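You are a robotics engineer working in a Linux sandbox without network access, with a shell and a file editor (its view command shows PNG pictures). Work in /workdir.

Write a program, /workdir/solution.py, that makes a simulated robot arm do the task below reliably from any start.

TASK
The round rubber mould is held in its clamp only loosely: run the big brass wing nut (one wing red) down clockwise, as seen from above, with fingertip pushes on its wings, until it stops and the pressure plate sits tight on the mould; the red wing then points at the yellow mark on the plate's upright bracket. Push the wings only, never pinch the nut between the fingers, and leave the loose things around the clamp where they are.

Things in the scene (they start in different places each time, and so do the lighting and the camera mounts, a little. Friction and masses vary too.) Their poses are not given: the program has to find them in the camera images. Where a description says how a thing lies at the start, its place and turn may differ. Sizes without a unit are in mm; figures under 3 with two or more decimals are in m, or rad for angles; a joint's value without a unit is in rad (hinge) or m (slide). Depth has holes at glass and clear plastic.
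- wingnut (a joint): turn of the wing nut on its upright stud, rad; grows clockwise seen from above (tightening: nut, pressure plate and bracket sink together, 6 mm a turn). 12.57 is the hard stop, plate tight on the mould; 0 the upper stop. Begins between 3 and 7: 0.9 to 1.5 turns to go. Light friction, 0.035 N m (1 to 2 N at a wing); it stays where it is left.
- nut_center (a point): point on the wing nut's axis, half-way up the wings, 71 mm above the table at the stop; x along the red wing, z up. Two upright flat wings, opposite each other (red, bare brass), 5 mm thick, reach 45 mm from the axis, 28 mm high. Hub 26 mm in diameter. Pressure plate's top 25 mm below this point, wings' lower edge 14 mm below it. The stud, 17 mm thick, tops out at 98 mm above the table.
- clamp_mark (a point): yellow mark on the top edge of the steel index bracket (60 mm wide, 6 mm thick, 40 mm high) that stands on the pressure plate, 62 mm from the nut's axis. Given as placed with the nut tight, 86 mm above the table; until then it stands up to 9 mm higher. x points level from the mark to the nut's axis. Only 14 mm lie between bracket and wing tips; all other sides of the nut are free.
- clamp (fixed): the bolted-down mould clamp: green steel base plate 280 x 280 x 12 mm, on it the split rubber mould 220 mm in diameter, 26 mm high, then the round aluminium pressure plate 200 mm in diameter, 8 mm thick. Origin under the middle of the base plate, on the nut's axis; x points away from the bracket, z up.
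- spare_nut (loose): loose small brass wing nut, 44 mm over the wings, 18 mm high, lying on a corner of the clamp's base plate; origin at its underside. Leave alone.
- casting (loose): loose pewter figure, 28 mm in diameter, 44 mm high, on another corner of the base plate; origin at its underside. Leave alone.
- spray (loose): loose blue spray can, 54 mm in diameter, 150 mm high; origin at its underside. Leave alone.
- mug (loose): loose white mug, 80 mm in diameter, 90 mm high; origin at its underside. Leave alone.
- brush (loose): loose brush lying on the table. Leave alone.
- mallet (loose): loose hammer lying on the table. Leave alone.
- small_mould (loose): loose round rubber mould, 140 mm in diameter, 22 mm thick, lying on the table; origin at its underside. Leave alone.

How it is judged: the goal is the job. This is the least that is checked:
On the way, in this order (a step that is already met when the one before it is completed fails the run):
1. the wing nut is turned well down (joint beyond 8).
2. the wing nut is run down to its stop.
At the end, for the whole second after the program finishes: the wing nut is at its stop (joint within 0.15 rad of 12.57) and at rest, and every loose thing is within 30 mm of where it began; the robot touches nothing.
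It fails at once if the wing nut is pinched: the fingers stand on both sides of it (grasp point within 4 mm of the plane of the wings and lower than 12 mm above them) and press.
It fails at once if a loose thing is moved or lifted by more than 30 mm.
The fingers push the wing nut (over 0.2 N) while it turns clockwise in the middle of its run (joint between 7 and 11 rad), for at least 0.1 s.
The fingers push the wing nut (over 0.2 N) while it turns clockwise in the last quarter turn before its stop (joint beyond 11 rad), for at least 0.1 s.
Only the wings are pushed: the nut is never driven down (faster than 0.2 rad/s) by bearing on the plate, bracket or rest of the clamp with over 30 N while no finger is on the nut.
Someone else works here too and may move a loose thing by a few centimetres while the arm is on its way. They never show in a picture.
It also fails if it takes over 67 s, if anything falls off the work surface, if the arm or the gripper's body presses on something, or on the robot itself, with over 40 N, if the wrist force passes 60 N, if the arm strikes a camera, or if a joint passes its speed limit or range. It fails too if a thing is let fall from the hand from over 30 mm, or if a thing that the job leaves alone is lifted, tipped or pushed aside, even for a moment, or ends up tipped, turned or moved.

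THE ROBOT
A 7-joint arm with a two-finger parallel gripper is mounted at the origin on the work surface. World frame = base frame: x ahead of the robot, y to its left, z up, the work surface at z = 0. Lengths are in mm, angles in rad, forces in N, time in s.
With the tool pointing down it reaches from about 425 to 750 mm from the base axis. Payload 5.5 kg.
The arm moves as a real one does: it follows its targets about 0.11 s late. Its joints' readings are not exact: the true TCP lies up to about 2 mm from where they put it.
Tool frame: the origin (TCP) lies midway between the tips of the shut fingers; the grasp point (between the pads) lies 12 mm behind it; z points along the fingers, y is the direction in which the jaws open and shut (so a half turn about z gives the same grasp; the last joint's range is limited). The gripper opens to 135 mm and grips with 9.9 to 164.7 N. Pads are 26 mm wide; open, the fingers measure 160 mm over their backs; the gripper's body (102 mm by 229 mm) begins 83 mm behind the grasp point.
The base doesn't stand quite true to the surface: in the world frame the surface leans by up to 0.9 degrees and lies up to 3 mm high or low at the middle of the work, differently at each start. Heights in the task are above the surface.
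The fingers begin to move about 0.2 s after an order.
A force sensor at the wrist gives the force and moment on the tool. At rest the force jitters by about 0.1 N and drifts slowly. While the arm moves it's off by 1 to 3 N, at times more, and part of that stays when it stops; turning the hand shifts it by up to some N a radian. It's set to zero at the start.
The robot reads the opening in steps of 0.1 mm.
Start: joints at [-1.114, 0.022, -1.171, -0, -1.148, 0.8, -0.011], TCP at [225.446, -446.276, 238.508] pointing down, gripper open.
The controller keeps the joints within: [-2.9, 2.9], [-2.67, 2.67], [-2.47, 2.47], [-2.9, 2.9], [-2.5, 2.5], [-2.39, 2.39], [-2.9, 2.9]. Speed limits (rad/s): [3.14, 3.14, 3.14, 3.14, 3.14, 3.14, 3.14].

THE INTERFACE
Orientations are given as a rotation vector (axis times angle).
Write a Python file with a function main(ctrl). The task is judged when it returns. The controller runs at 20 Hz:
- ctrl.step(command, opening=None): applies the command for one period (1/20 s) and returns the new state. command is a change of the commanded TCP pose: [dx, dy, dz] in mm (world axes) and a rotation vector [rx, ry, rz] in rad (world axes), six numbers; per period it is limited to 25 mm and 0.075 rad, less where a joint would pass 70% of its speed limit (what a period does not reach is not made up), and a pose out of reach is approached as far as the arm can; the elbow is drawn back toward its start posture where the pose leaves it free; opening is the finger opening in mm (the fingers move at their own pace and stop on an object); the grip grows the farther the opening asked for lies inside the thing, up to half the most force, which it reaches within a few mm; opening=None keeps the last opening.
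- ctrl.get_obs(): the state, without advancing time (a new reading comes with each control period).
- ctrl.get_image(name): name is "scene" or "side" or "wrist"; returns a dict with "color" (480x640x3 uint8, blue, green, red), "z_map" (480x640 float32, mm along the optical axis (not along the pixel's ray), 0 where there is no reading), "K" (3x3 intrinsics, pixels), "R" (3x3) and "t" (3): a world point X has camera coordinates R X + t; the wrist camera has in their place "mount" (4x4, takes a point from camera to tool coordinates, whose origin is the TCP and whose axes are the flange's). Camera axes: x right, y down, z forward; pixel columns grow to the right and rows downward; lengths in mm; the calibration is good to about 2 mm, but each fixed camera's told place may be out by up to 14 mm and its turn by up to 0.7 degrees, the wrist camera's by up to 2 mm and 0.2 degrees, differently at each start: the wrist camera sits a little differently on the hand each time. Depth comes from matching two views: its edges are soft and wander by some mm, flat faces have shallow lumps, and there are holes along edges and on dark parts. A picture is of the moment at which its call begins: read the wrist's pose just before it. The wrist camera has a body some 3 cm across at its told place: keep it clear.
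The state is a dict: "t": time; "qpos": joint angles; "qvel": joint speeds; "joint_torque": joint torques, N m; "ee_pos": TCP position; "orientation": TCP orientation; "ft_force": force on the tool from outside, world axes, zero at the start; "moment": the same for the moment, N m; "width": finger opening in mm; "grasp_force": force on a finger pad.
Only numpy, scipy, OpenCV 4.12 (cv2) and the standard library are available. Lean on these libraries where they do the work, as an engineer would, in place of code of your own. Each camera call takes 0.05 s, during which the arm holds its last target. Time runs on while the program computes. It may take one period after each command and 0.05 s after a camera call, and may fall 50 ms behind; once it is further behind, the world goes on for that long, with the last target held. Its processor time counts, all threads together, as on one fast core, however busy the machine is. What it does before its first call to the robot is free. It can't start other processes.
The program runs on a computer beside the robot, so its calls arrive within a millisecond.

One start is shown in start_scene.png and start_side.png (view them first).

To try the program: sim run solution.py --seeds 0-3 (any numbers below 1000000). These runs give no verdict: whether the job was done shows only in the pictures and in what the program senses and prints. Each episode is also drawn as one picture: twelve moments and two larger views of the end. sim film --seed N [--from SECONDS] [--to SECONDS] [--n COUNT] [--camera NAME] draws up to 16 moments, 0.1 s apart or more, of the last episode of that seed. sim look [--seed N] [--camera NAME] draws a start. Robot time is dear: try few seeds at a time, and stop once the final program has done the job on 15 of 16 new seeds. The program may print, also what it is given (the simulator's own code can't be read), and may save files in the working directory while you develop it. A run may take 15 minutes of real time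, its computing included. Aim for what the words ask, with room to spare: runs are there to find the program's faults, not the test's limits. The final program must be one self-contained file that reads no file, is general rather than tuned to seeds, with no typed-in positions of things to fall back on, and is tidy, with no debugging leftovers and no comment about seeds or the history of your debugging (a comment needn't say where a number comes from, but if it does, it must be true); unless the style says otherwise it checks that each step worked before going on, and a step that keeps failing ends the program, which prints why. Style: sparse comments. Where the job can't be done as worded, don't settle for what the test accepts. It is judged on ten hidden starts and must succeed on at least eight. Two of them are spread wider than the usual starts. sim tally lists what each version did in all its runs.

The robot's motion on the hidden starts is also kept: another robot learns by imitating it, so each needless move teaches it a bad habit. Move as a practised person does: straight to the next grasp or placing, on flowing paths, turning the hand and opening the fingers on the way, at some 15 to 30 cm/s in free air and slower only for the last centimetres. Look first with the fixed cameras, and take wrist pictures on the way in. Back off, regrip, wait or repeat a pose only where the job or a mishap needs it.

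View /workdir/start_scene.png

View /workdir/start_side.png

```bash
cd /workdir; ls -la; sim --help; sim run --help; sim look --help; sim film --help; nproc; python3 -V
```

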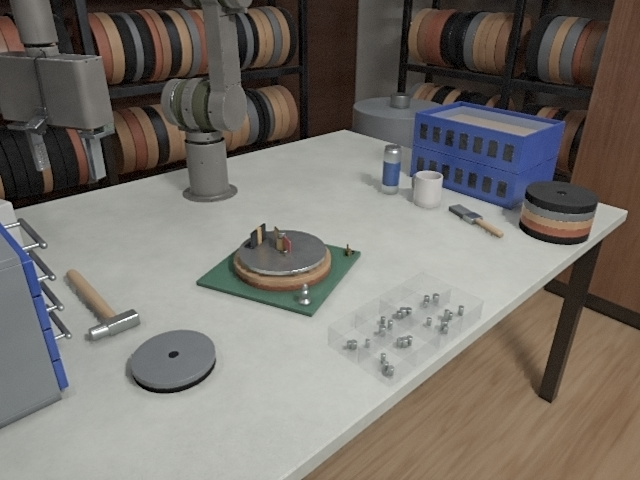

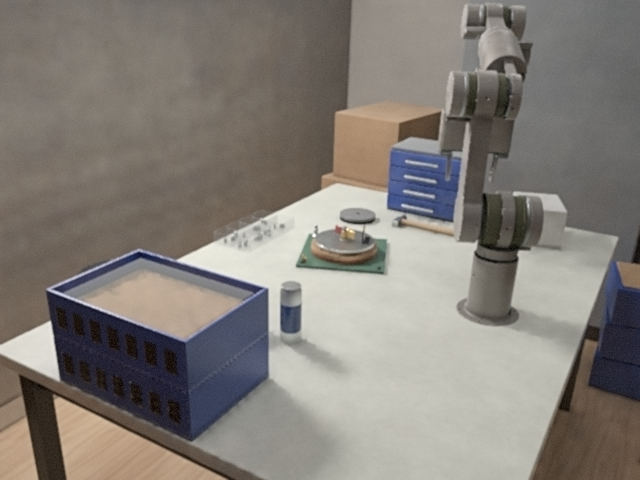

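```text
total 816
drwxr-xr-x  3 agent agent   4096 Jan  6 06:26 .
drwxr-xr-x 23 root  root    4096 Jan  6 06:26 ..
drwxr-xr-x  2 agent agent   4096 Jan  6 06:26 pics
-rw-r--r--  1 agent agent 421679 Jan  1  1970 start_scene.png
-rw-r--r--  1 agent agent 399307 Jan  1  1970 start_side.png
usage: sim [-h] {run,look,film,tally} ...

positional arguments:
  {run,look,film,tally}

options:
  -h, --help            show this help message and exit
usage: sim run [-h] [--seeds SEEDS] [--film] program

positional arguments:
  program

options:
  -h, --help     show this help message and exit
  --seeds SEEDS
  --film
usage: sim look [-h] [--seed SEED] [--camera CAMERA]

options:
  -h, --help       show this help message and exit
  --seed SEED
  --camera CAMERA
usage: sim film [-h] [--seed SEED] [--from START] [--to STOP] [--n N]
                [--camera CAMERA]

options:
  -h, --help       show this help message and exit
  --seed SEED
  --from START
  --to STOP
  --n N
  --camera CAMERA
4
Python 3.13.15
```

```bash
cd /workdir; mkdir -p data; cat > probe.py <<'E'
import numpy as np, pickle, time
def main(ctrl):
    o=ctrl.get_obs(); print(o)
    d={'obs':o}
    for n in ('scene','side','wrist'):
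        d[n]=ctrl.get_image(n)
        print(n,{k:v for k,v in d[n].items() if k not in('color','z_map')})
    pickle.dump(d,open('data/p_%d.pkl'%int(time.time()*1000),'wb'))
E
sim run probe.py --seeds 0-3; ls data pics; sim look --seed 1 --camera wrist
```

```text
seed 0: ran (1.45 s)
  peaks (forces smoothed over 0.04 s; joint_speed as a share of its limit): {'wrist_N': 0.04, 'joint_speed': 0.0}
  printed:
    {'t': 0.0, 'qpos': array([-1.11440320e+00,  2.29738833e-02, -1.17155797e+00,  7.70088442e-05,
           -1.14815332e+00,  8.00189734e-01, -1.13893537e-02]), 'qvel': array([-2.87105108e-03, -1.24248811e-03, -2.48346173e-03, -4.30129336e-05,
            1.65244022e-03,  4.73755314e-03,  4.66889401e-04]), 'joint_torque': array([-1.78301901e-01, -4.00331149e+01,  4.71375784e+01, -1.73841021e+00,
            4.14345332e+00, -5.80033870e-02,  3.65988260e-03]), 'ee_pos': array([ 225.32950495, -445.95265474,  237.97072943]), 'orientation': array([-1.64551826e+00, -2.67493930e+00, -1.16956367e-03]), 'ft_force': array([0., 0., 0.]), 'moment': array([-0.00278157, -0.00179922, -0.00418392]), 'grasp_force': 0.0, 'width': 135.219}
    scene {'K': array([[502.22795828,   0.        , 332.15290615],
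           [  0.        , 502.22795828, 234.74976242],
           [  0.        ,   0.        ,   1.        ]]), 'R': array([[ 0.71008063,  0.70406264,  0.00901671],
           [ 0.31964663, -0.31091588, -0.89507393],
           [-0.62738467,  0.63845682, -0.4458266 ]]), 't': array([-393.77440734,  -94.01538323, 1590.59264979])}
    side {'K': array([[612.35692717,   0.        , 320.26902251],
           [  0.        , 612.35692717, 241.18786673],
           [  0.        ,   0.        ,   1.        ]]), 'R': array([[-0.85572765, -0.51717429,  0.01615398],
           [-0.2064034 ,  0.31255823, -0.92720278],
           [ 0.47447638, -0.79676729, -0.37421125]]), 't': array([ 475.08936724,  171.36322675, 1672.45943555])}
    wrist {'K': array([[373.34503939,   0.        , 321.34211812],
           [  0.        , 373.34503939, 231.1806204 ],
           [  0.        ,   0.        ,   1.        ]]), 'mount': array([[ 3.94092189e-04, -9.61956581e-01, -2.73202087e-01,
             8.66542924e+01],
           [ 9.99999880e-01,  4.58505877e-04, -1.71926228e-04,
            -4.31179887e+00],
           [ 2.90650329e-04, -2.73201986e-01,  9.61956647e-01,
            -1.94326513e+02],
           [ 0.00000000e+00,  0.00000000e+00,  0.00000000e+00,
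             1.00000000e+00]])}
seed 1: ran (1.45 s)
  peaks (forces smoothed over 0.04 s; joint_speed as a share of its limit): {'wrist_N': 0.04, 'joint_speed': 0.0}
  printed:
    {'t': 0.0, 'qpos': array([-1.11440495e+00,  2.29807886e-02, -1.17157258e+00,  6.38752453e-05,
           -1.14814958e+00,  8.00206510e-01, -1.14025435e-02]), 'qvel': array([-0.0025756 , -0.0002    ,  0.00289815,  0.00256002,  0.00157241,
            0.00200369,  0.00123877]), 'joint_torque': array([ 4.55690244e-01, -4.01780921e+01,  3.96554152e+01, -1.58467130e+00,
            4.11999023e+00, -4.34071661e-02,  3.24667293e-03]), 'ee_pos': array([ 225.31804186, -445.94650099,  237.960646  ]), 'orientation': array([-1.64549070e+00, -2.67491429e+00, -1.18230217e-03]), 'ft_force': array([0., 0., 0.]), 'moment': array([ 0.00412874, -0.00944636,  0.0027948 ]), 'grasp_force': 0.0, 'width': 135.219}
    scene {'K': array([[502.22795828,   0.        , 332.15290615],
           [  0.        , 502.22795828, 234.74976242],
           [  0.        ,   0.        ,   1.        ]]), 'R': array([[ 7.16465038e-01,  6.97622899e-01,  3.73761805e-04],
           [ 2.93162556e-01, -3.00594353e-01, -9.07578509e-01],
           [-6.33035200e-01,  6.50357844e-01, -4.19882257e-01]]), 't': array([-400.58393421,  -97.28275863, 1588.82957874])}
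    side {'K': array([[612.35692717,   0.        , 320.26902251],
           [  0.        , 612.35692717, 241.18786673],
           [  0.        ,   0.        ,   1.        ]]), 'R': array([[-0.86633342, -0.49942731, -0.00622635],
           [-0.18026935,  0.32428205, -0.92862485],
           [ 0.4657997 , -0.80337632, -0.37096781]]), 't': array([ 479.96216275,  168.44328661, 1693.51961144])}
    wrist {'K': array([[373.34503939,   0.        , 321.34211812],
           [  0.        , 373.34503939, 231.1806204 ],
           [  0.        ,   0.        ,   1.        ]]), 'mount': array([[ 3.94092189e-04, -9.61956581e-01, -2.73202087e-01,
             8.66542405e+01],
           [ 9.99999880e-01,  4.58505877e-04, -1.71926228e-04,
            -4.31119298e+00],
           [ 2.90650329e-04, -2.73201986e-01,  9.61956647e-01,
            -1.94326897e+02],
           [ 0.00000000e+00,  0.00000000e+00,  0.00000000e+00,
             1.00000000e+00]])}
seed 2: ran (1.45 s)
  peaks (forces smoothed over 0.04 s; joint_speed as a share of its limit): {'wrist_N': 0.03, 'joint_speed': 0.0}
  printed:
    {'t': 0.0, 'qpos': array([-1.11438535e+00,  2.29803450e-02, -1.17156829e+00,  7.82973754e-05,
           -1.14815894e+00,  8.00213213e-01, -1.13984938e-02]), 'qvel': array([ 0.00192308,  0.00100631,  0.0014353 , -0.00209439,  0.00157861,
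            0.00073017,  0.00042038]), 'joint_torque': array([-3.29017260e-01, -5.22145557e+01,  3.96343144e+01, -1.77341122e+00,
            4.14972014e+00, -6.06353447e-02, -4.73091754e-04]), 'ee_pos': array([ 225.33077424, -445.93351297,  237.96186437]), 'orientation': array([-1.64546152e+00, -2.67492938e+00, -1.20957668e-03]), 'ft_force': array([0., 0., 0.]), 'moment': array([ 0.00103981,  0.00542474, -0.00295452]), 'grasp_force': 0.0, 'width': 135.219}
    scene {'K': array([[502.22795828,   0.        , 332.15290615],
           [  0.        , 502.22795828, 234.74976242],
           [  0.        ,   0.        ,   1.        ]]), 'R': array([[ 0.70373752,  0.71037909, -0.01072622],
           [ 0.30956436, -0.32018927, -0.89534839],
           [-0.6394712 ,  0.6267698 , -0.44523725]]), 't': array([-387.81518427, -110.97073397, 1586.74153855])}
    side {'K': array([[612.35692717,   0.        , 320.26902251],
           [  0.        , 612.35692717, 241.18786673],
           [  0.        ,   0.        ,   1.        ]]), 'R': array([[-0.85823368, -0.51319887, -0.00786582],
           [-0.18777838,  0.3282149 , -0.92575065],
           [ 0.47767586, -0.79303336, -0.37805273]]), 't': array([ 494.19052596,  180.45263133, 1702.55023746])}
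    wrist {'K': array([[373.34503939,   0.        , 321.34211812],
           [  0.        , 373.34503939, 231.1806204 ],
           [  0.        ,   0.        ,   1.        ]]), 'mount': array([[ 3.94092189e-04, -9.61956581e-01, -2.73202087e-01,
             8.66542782e+01],
           [ 9.99999880e-01,  4.58505877e-04, -1.71926228e-04,
            -4.31286135e+00],
           [ 2.90650329e-04, -2.73201986e-01,  9.61956647e-01,
            -1.94326206e+02],
           [ 0.00000000e+00,  0.00000000e+00,  0.00000000e+00,
             1.00000000e+00]])}
seed 3: ran (1.45 s)
  peaks (forces smoothed over 0.04 s; joint_speed as a share of its limit): {'wrist_N': 0.05, 'joint_speed': 0.0}
  printed:
    {'t': 0.0, 'qpos': array([-1.11438841e+00,  2.29809415e-02, -1.17157583e+00,  8.13545993e-05,
           -1.14813669e+00,  8.00200221e-01, -1.13962251e-02]), 'qvel': array([ 3.29911758e-04,  1.53123320e-03, -5.29747408e-04, -1.54202244e-03,
            1.12710599e-04, -1.37339873e-03, -2.81376216e-05]), 'joint_torque': array([-6.01932295e-01, -4.05622870e+01,  3.96874508e+01, -1.86837285e+00,
            5.70834434e+00, -3.41314090e-03,  4.62949271e-03]), 'ee_pos': array([ 225.33701089, -445.9461432 ,  237.95997168]), 'orientation': array([-1.64547996e+00, -2.67494674e+00, -1.19064850e-03]), 'ft_force': array([0., 0., 0.]), 'moment': array([-0.00274785, -0.00382001, -0.00584146]), 'grasp_force': 0.0, 'width': 135.219}
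    scene {'K': array([[502.22795828,   0.        , 332.15290615],
           [  0.        , 502.22795828, 234.74976242],
           [  0.        ,   0.        ,   1.        ]]), 'R': array([[ 0.70276524,  0.71138333,  0.00740098],
           [ 0.33498396, -0.32171232, -0.88559976],
           [-0.62761992,  0.62484793, -0.46439024]]), 't': array([-385.12784947, -140.2668463 , 1592.02219278])}
    side {'K': array([[612.35692717,   0.        , 320.26902251],
           [  0.        , 612.35692717, 241.18786673],
           [  0.        ,   0.        ,   1.        ]]), 'R': array([[-0.86215836, -0.50663309, -0.00242456],
           [-0.16766758,  0.28983618, -0.94227521],
           [ 0.47809053, -0.81198392, -0.33483063]]), 't': array([ 460.97872203,  196.44519314, 1702.94590789])}
    wrist {'K': array([[373.34503939,   0.        , 321.34211812],
           [  0.        , 373.34503939, 231.1806204 ],
           [  0.        ,   0.        ,   1.        ]]), 'mount': array([[ 3.94092189e-04, -9.61956581e-01, -2.73202087e-01,
             8.66541381e+01],
           [ 9.99999880e-01,  4.58505877e-04, -1.71926228e-04,
            -4.31226159e+00],
           [ 2.90650329e-04, -2.73201986e-01,  9.61956647e-01,
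            -1.94326902e+02],
           [ 0.00000000e+00,  0.00000000e+00,  0.00000000e+00,
             1.00000000e+00]])}
4 run
data:
p_1799216835351.pkl
p_1799216835384.pkl
p_1799216835410.pkl
p_1799216835454.pkl

pics:
picture: /workdir/pics/look_1.png
```

```bash
cd /workdir; cat > an0.py <<'E'
import numpy as np,pickle,glob,cv2
from scipy.spatial.transform import Rotation as Ro
def cloud(im):
    K=im['K'];z=im['z_map'];v,u=np.mgrid[:480,:640]
    P=np.dstack([(u-K[0,2])/K[0,0]*z,(v-K[1,2])/K[1,1]*z,z])
    return (P-im['t'])@im['R']
rows=[]
for f in sorted(glob.glob('data/p_*')):
    d=pickle.load(open(f,'rb'))
    print(Ro.from_rotvec(d['obs']['orientation']).as_matrix().round(3))
    r=[]
    for n in('scene','side'):
        im=d[n];W=cloud(im);hsv=cv2.cvtColor(im['color'],cv2.COLOR_BGR2HSV)
        g=(hsv[...,0]>55)&(hsv[...,0]<95)&(hsv[...,1]>70)&(im['z_map']>0)&(abs(W[...,2]-10)<30)
        print(n,g.sum(),cv2.minAreaRect(W[g][:,:2].astype('f4')),np.median(W[g][:,2]))
        v,u=np.nonzero(g);u=int(np.median(u));v=int(np.median(v))
        u,v=(280,260) if n=='scene' else (343,245)
        r.append(cv2.resize(im['color'][v-70:v+60,u-100:u+100],None,fx=3,fy=3,interpolation=cv2.INTER_CUBIC))
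    r.append(cv2.resize(d['wrist']['color'],(520,390)))
    rows.append(np.hstack(r))
cv2.imwrite('pics/a.png',np.vstack(rows))
E
python3 an0.py
```

View /workdir/pics/a.png

```text
[[-0.451  0.893 -0.001]
 [ 0.893  0.451  0.001]
 [ 0.001  0.    -1.   ]]
scene 100 ((553.347900390625, -224.07943725585938), (442.3714904785156, 219.24099731445312), 89.83251953125) -0.17722009369371516
side 3 ((414.7944030761719, -22.59949493408203), (3.5210654735565186, 16.333402633666992), 15.851638793945312) 26.668842178205214
[[-0.451  0.893 -0.001]
 [ 0.893  0.451  0.001]
 [ 0.001  0.    -1.   ]]
scene 0 ((0.0, 0.0), (0.0, 0.0), 0.0) nan
numpy/_core/fromnumeric.py:3860: RuntimeWarning: Mean of empty slice.
  return _methods._mean(a, axis=axis, dtype=dtype,
numpy/_core/_methods.py:144: RuntimeWarning: invalid value encountered in scalar divide
  ret = ret.dtype.type(ret / rcount)
Traceback (most recent call last):
  File "/workdir/an0.py", line 16, in <module>
    v,u=np.nonzero(g);u=int(np.median(u));v=int(np.median(v))
                        ~~~^^^^^^^^^^^^^^
ValueError: cannot convert float NaN to integer
```

```text
The path /workdir/pics/a.png does not exist. Please provide a valid path.
```

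```bash
cd /workdir; cat > an0.py <<'E'
import numpy as np,pickle,glob,cv2
from scipy.spatial.transform import Rotation as Ro
def cloud(im):
    K=im['K'];z=im['z_map'];v,u=np.mgrid[:480,:640]
    P=np.dstack([(u-K[0,2])/K[0,0]*z,(v-K[1,2])/K[1,1]*z,z])
    return (P-im['t'])@im['R']
rows=[]
for f in sorted(glob.glob('data/p_*')):
    d=pickle.load(open(f,'rb'))
    r=[]
    for n in('scene','side'):
        im=d[n];W=cloud(im);hsv=cv2.cvtColor(im['color'],cv2.COLOR_BGR2HSV)
        g=(hsv[...,0]>55)&(hsv[...,0]<95)&(hsv[...,1]>70)
        print(n,g.sum(),(g&(im['z_map']>0)).sum(),np.percentile(W[g&(im['z_map']>0)],[5,50,95],axis=0).round() if (g&(im['z_map']>0)).sum() else 0)
        u,v=(280,260) if n=='scene' else (343,245)
        r.append(cv2.resize(im['color'][v-70:v+60,u-100:u+100],None,fx=2.5,fy=2.5,interpolation=cv2.INTER_CUBIC))
        h=cv2.applyColorMap(np.clip((W[...,2]+20)*2,0,255).astype('u1'),cv2.COLORMAP_JET);h[im['z_map']==0]=0
        r.append(cv2.resize(h[v-70:v+60,u-100:u+100],None,fx=2.5,fy=2.5,interpolation=cv2.INTER_NEAREST))
    rows.append(np.hstack(r))
cv2.imwrite('pics/a.png',np.vstack(rows))
E
python3 an0.py
```

View /workdir/pics/a.png

View /workdir/pics/look_1.png

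```text
scene 101 100 [[ 449. -267.   -3.]
 [ 505. -255.   -0.]
 [ 597. -220.    4.]]
side 3 3 [[414. -30.  26.]
 [415. -29.  27.]
 [418. -16.  32.]]
scene 0 0 0
side 0 0 0
scene 106 105 [[ 386. -103.    8.]
 [ 416.  -39.   11.]
 [ 621.   -4.   17.]]
side 0 0 0
scene 3 3 [[-856. -337.   49.]
 [-848. -337.   54.]
 [ -20.  -63.  243.]]
side 3 3 [[371.  36.   3.]
 [371.  36.   6.]
 [374.  36.   6.]]
```

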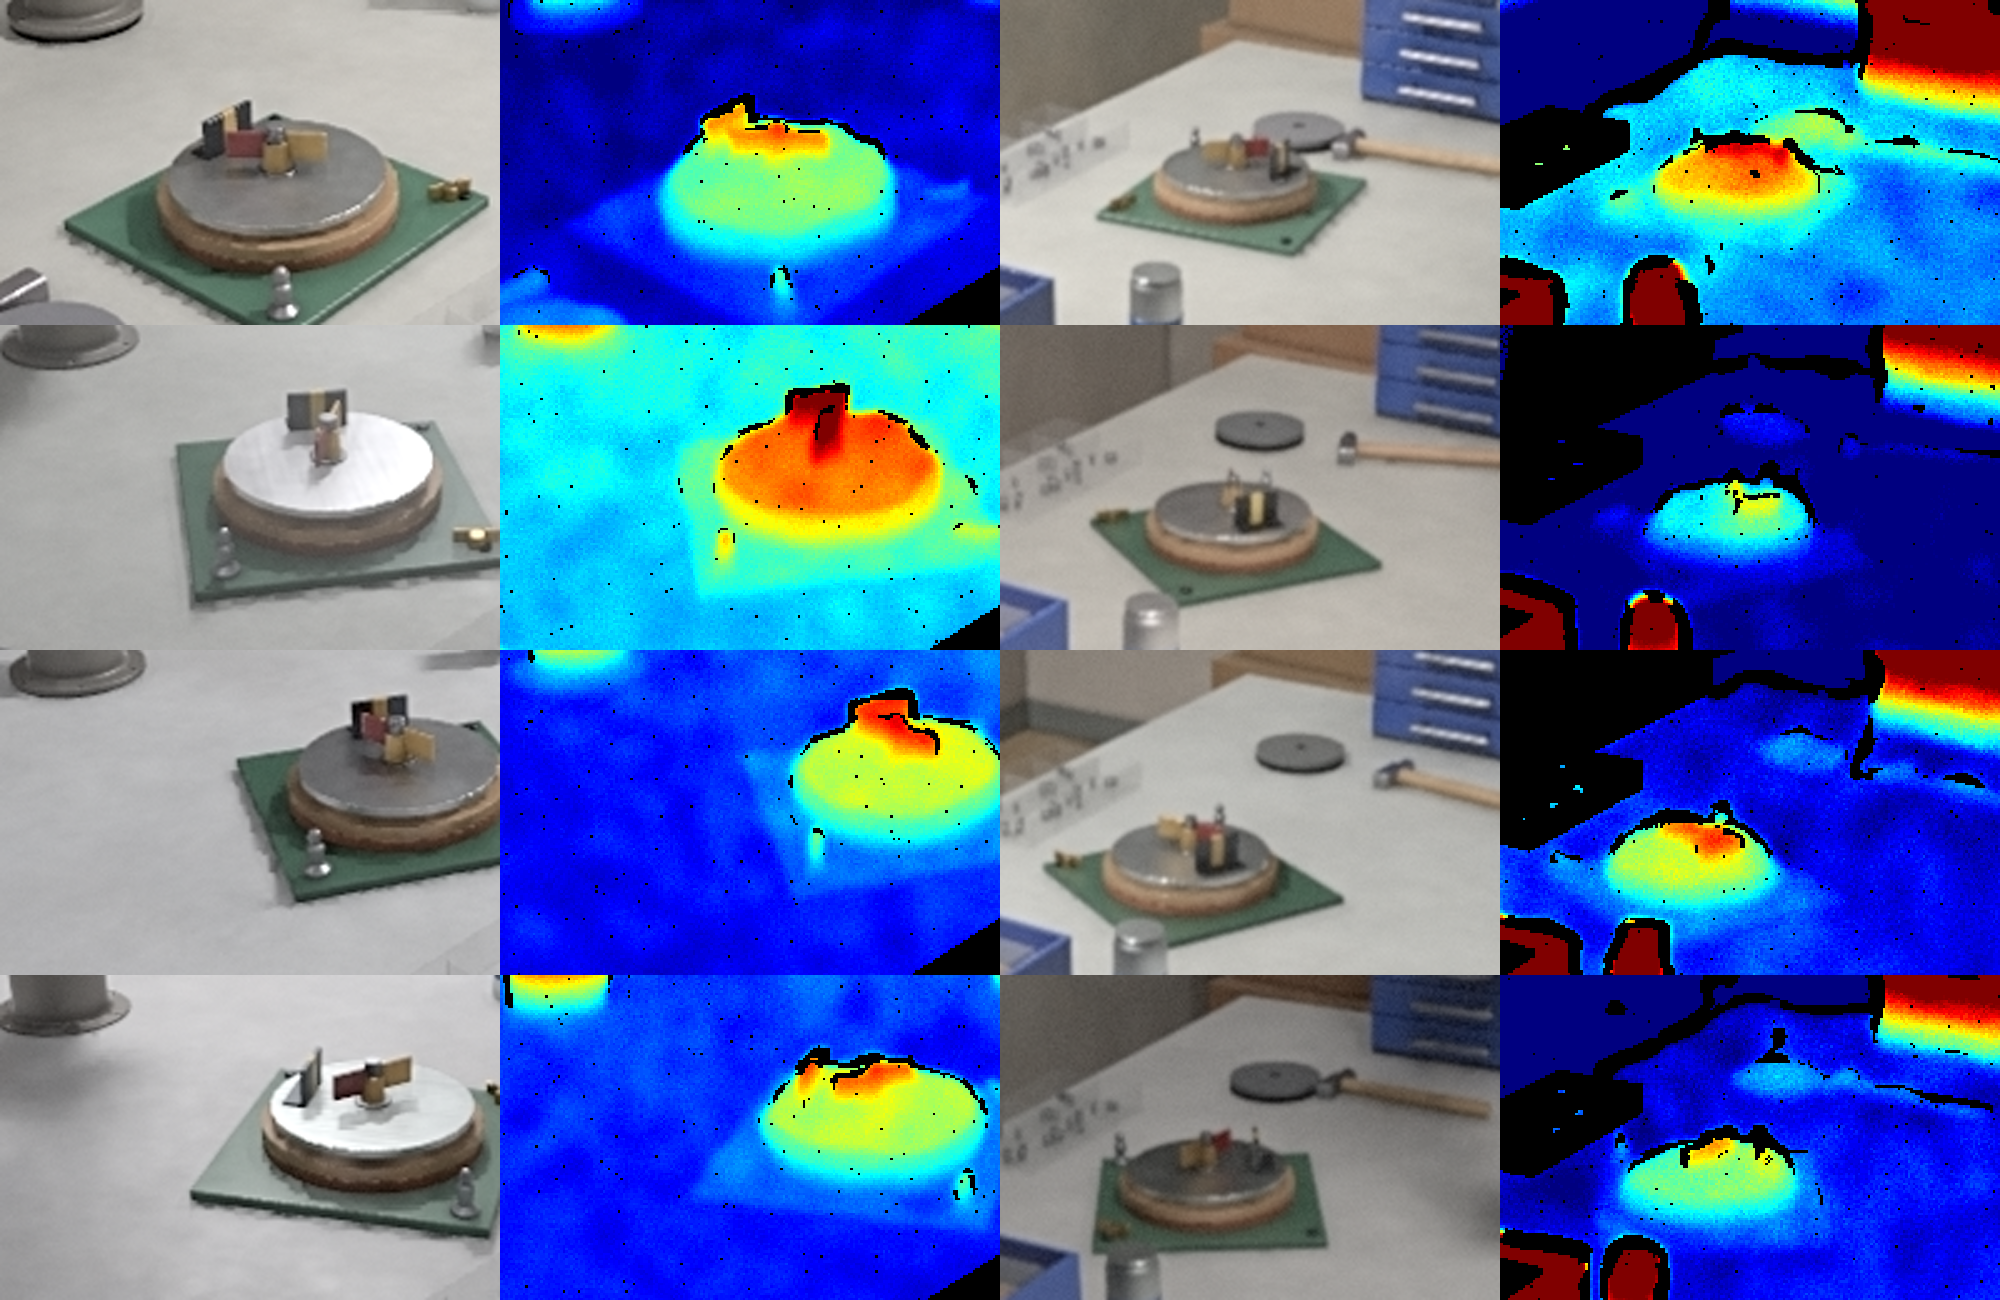

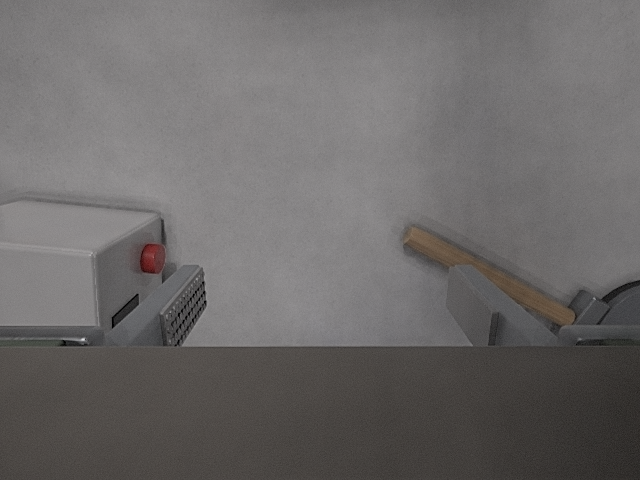

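```bash
cd /workdir; cat > an1.py <<'E'
import numpy as np,pickle,glob,cv2,time
def cloud(im,s=1):
    K=im['K'];z=im['z_map'][::s,::s];v,u=np.mgrid[:480:s,:640:s]
    P=np.dstack([(u-K[0,2])/K[0,0]*z,(v-K[1,2])/K[1,1]*z,z])
    return ((P-im['t'])@im['R'])[z>0]
rows=[]
for f in sorted(glob.glob('data/p_*')):
    d=pickle.load(open(f,'rb'));r=[]
    for n in('scene','side'):
        P=cloud(d[n]);P=P[(P[:,0]>0)&(P[:,0]<1000)&(abs(P[:,1])<800)&(P[:,2]>-50)]
        Q=P[::10];A=np.c_[Q[:,:2],np.ones(len(Q))];c=np.zeros(3)
        for tol in(35,15,8,5):
            k=abs(Q[:,2]-A@c)<tol;c=np.linalg.lstsq(A[k],Q[k,2],rcond=None)[0]
        h=P[:,2]-P[:,:2]@c[:2]-c[2]
        G=np.full((200,320),-50.);np.maximum.at(G,((P[:,0]/5).astype(int),((P[:,1]+800)/5).astype(int)),h)
        m=((G>36)&(G<100)).astype('f4')
        print(n,c)
        I=cv2.applyColorMap(np.clip(G+10,0,255).astype('u1'),cv2.COLORMAP_JET);I[G<-40]=0
        cv2.circle(I,(int((800-446)/5),45),3,(255,255,255),-1)
        r.append(cv2.resize(I,None,fx=2,fy=2,interpolation=0))
    rows.append(np.hstack(r))
cv2.imwrite('pics/a.png',np.vstack(rows))
E
python3 an1.py
```

View /workdir/pics/a.png

```text
scene [ 1.64201889e-02  1.04605610e-03 -1.94117930e+01]
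side [ 1.74003107e-02 -6.79521939e-03  7.45070385e+00]
scene [-9.03003845e-03  1.79838434e-02  3.09106021e+01]
side [-9.42447181e-03  1.21575324e-02 -1.82431557e+01]
scene [ 0.00115191  0.02110002 -0.24317927]
side [ 0.01048644  0.0156128  -7.94849616]
scene [-1.16731865e-02  4.34044688e-03  5.46328342e+00]
side [-0.01757238 -0.0041711   2.24854224]
```

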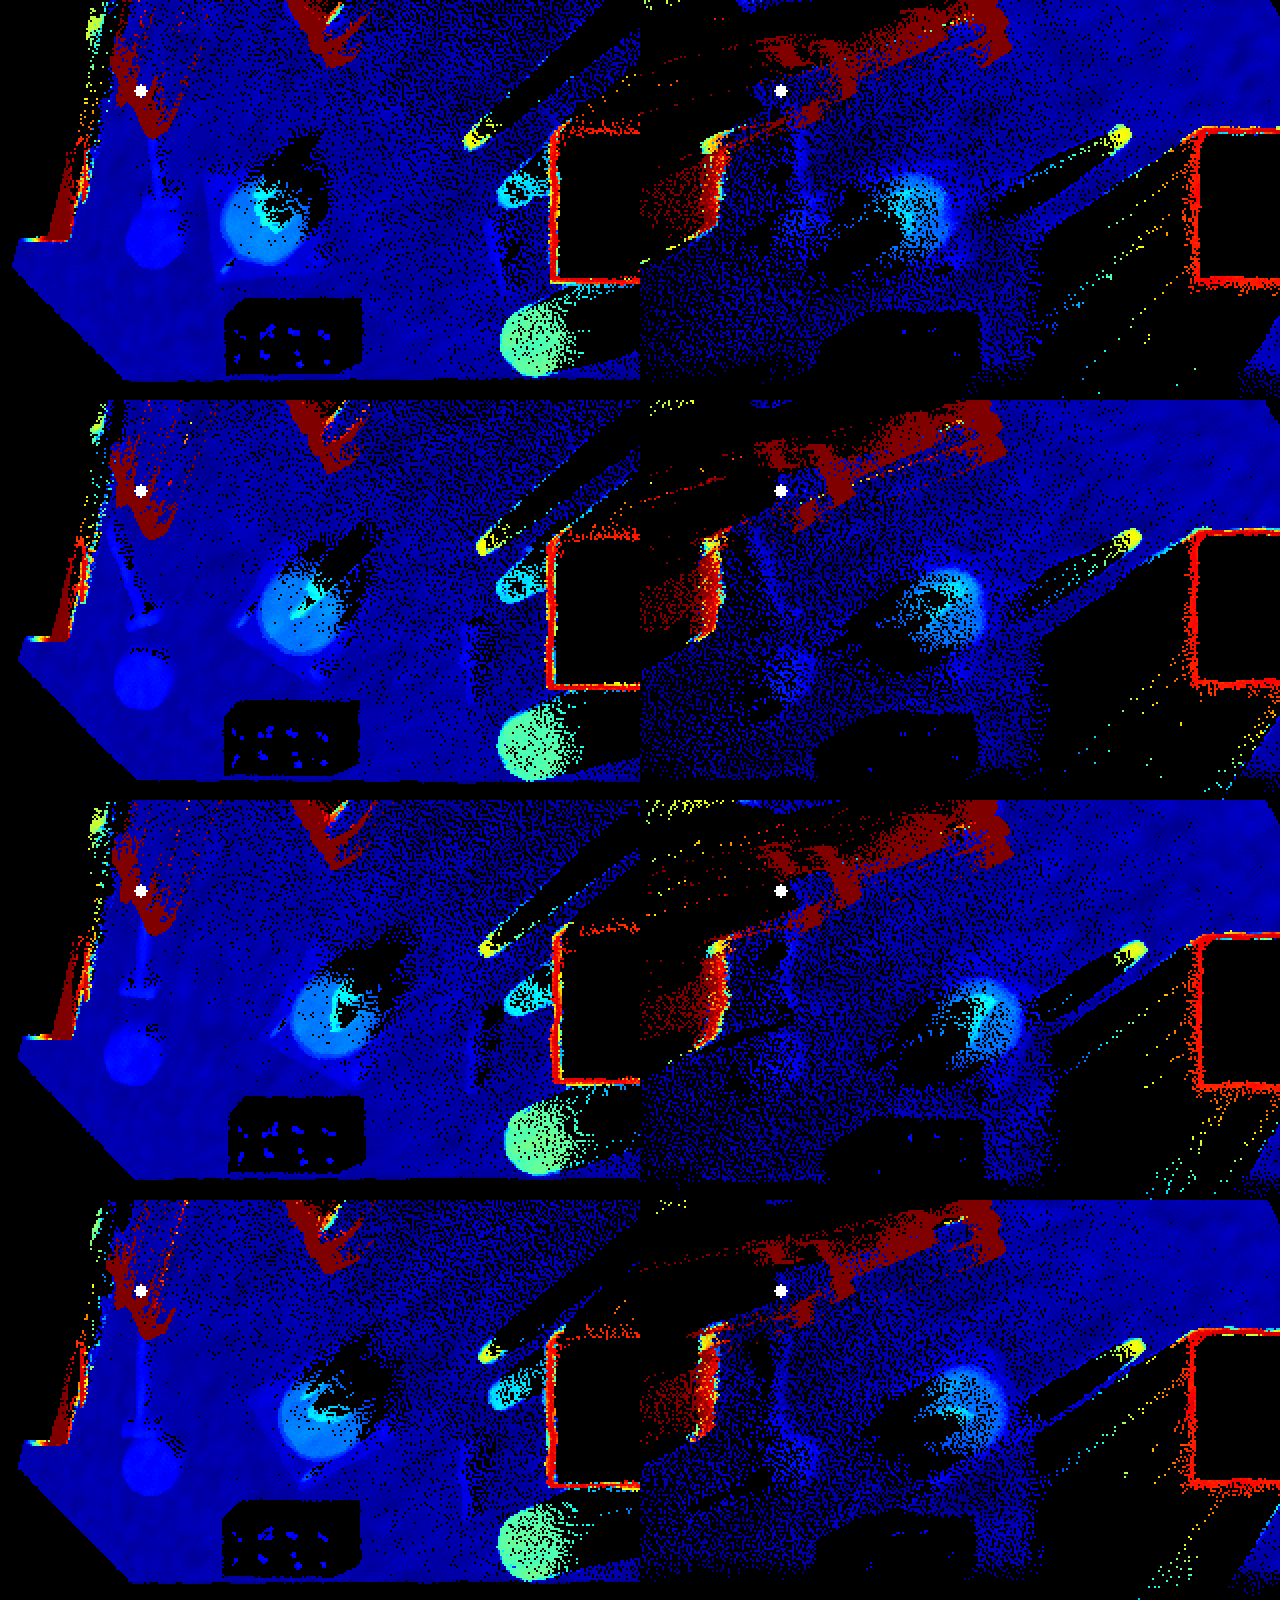

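```bash
cd /workdir; cat > probe2.py <<'E'
import numpy as np, pickle, time, cv2
from scipy.spatial.transform import Rotation as Ro
def cloud(im,s=1):
    K=im['K'];z=im['z_map'][::s,::s];v,u=np.mgrid[:480:s,:640:s]
    P=np.dstack([(u-K[0,2])/K[0,0]*z,(v-K[1,2])/K[1,1]*z,z])
    return ((P-im['t'])@im['R'])[z>0]
def coarse(ims):
    G=np.zeros((100,160),'f4')
    for im in ims:
        P=cloud(im,2);P=P[(P[:,0]>0)&(P[:,0]<1000)&(abs(P[:,1])<800)&(P[:,2]>-60)]
        Q=P[::10];A=np.c_[Q[:,:2],np.ones(len(Q))];c=np.array([0,0,np.median(Q[:,2])])
        for tol in(35,15,8,5):
            k=abs(Q[:,2]-A@c)<tol;c=np.linalg.lstsq(A[k],Q[k,2],rcond=None)[0]
        h=P[:,2]-P[:,:2]@c[:2]-c[2];P=P[(h>36)&(h<68)]
        G[(P[:,0]/10).astype(int),((P[:,1]+800)/10).astype(int)]=1
    r=np.hypot(*np.mgrid[-15:16,-15:16]);k=(r<=10.5)*1.-((r>12)&(r<15))
    S=cv2.filter2D(G,-1,k);i,j=np.unravel_index(S.argmax(),S.shape);print('score',S.max())
    return np.array([i*10+5,j*10-795.])
def main(ctrl):
    o=ctrl.get_obs();d={'fixed':[ctrl.get_image(n) for n in('scene','side')],'w':[],'log':[]}
    c=coarse(d['fixed']);print(c)
    p=o['ee_pos'].copy();R=Ro.from_rotvec(o['orientation'])
    def snap():
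        o=ctrl.get_obs();d['w'].append((o,ctrl.get_image('wrist')))
    def go(p1,n,snaps=()):
        nonlocal p
        p0=p.copy()
        for i in range(1,n+1):
            s=i/n;s=s*s*(3-2*s);q=p0+(p1-p0)*s
            o=ctrl.step(np.r_[q-p,0,0,0],0);p=q;d['log'].append((q,o))
            if i in snaps:snap()
    def hold(n):
        for _ in range(n):d['log'].append((p,ctrl.step(np.zeros(6),0)))
    x=R.as_matrix()[:2,0]
    go(np.r_[c-x*70,190],44,(30,36));hold(8);snap()
    go(np.r_[c-x*50,135],14);hold(8);snap()
    d['end']=[ctrl.get_image(n) for n in('scene','side')]
    pickle.dump(d,open('data/w_%d_%d.pkl'%tuple(c),'wb'))
E
sim run probe2.py --seeds 0-5; ls data pics
```

```text
seed 0: ran (5.4 s)
  peaks (forces smoothed over 0.04 s; joint_speed as a share of its limit): {'wrist_N': 3.25, 'joint_speed': 0.21}
  printed:
    score 325.0
    [525. -45.]
seed 1: ran (5.4 s)
  peaks (forces smoothed over 0.04 s; joint_speed as a share of its limit): {'wrist_N': 3.63, 'joint_speed': 0.24}
  printed:
    score 332.0
    [535.   5.]
seed 2: ran (5.4 s)
  peaks (forces smoothed over 0.04 s; joint_speed as a share of its limit): {'wrist_N': 3.74, 'joint_speed': 0.25}
  printed:
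    score 315.0
    [545.  35.]
seed 3: ran (5.4 s)
  peaks (forces smoothed over 0.04 s; joint_speed as a share of its limit): {'wrist_N': 2.87, 'joint_speed': 0.18}
  printed:
    score 314.0
    [ 545. -135.]
seed 4: ran (5.4 s)
  peaks (forces smoothed over 0.04 s; joint_speed as a share of its limit): {'wrist_N': 3.18, 'joint_speed': 0.2}
  printed:
    score 323.0
    [555. -75.]
seed 5: ran (5.4 s)
  peaks (forces smoothed over 0.04 s; joint_speed as a share of its limit): {'wrist_N': 4.0, 'joint_speed': 0.3}
  printed:
    score 287.0
    [495. 125.]
seed 0 drawn, picture: /workdir/pics/film_10_0.png
seed 1 drawn, picture: /workdir/pics/film_10_1.png
seed 2 drawn, picture: /workdir/pics/film_10_2.png
seed 3 drawn, picture: /workdir/pics/film_10_3.png
seed 4 drawn, picture: /workdir/pics/film_10_4.png
seed 5 drawn, picture: /workdir/pics/film_10_5.png
6 run
data:
p_1799216835351.pkl
p_1799216835384.pkl
p_1799216835410.pkl
p_1799216835454.pkl
w_495_125.pkl
w_525_-45.pkl
w_535_5.pkl
w_545_-135.pkl
w_545_35.pkl
w_555_-75.pkl

pics:
a.png
film_10_0.png
film_10_1.png
film_10_2.png
film_10_3.png
film_10_4.png
film_10_5.png
look_1.png
```

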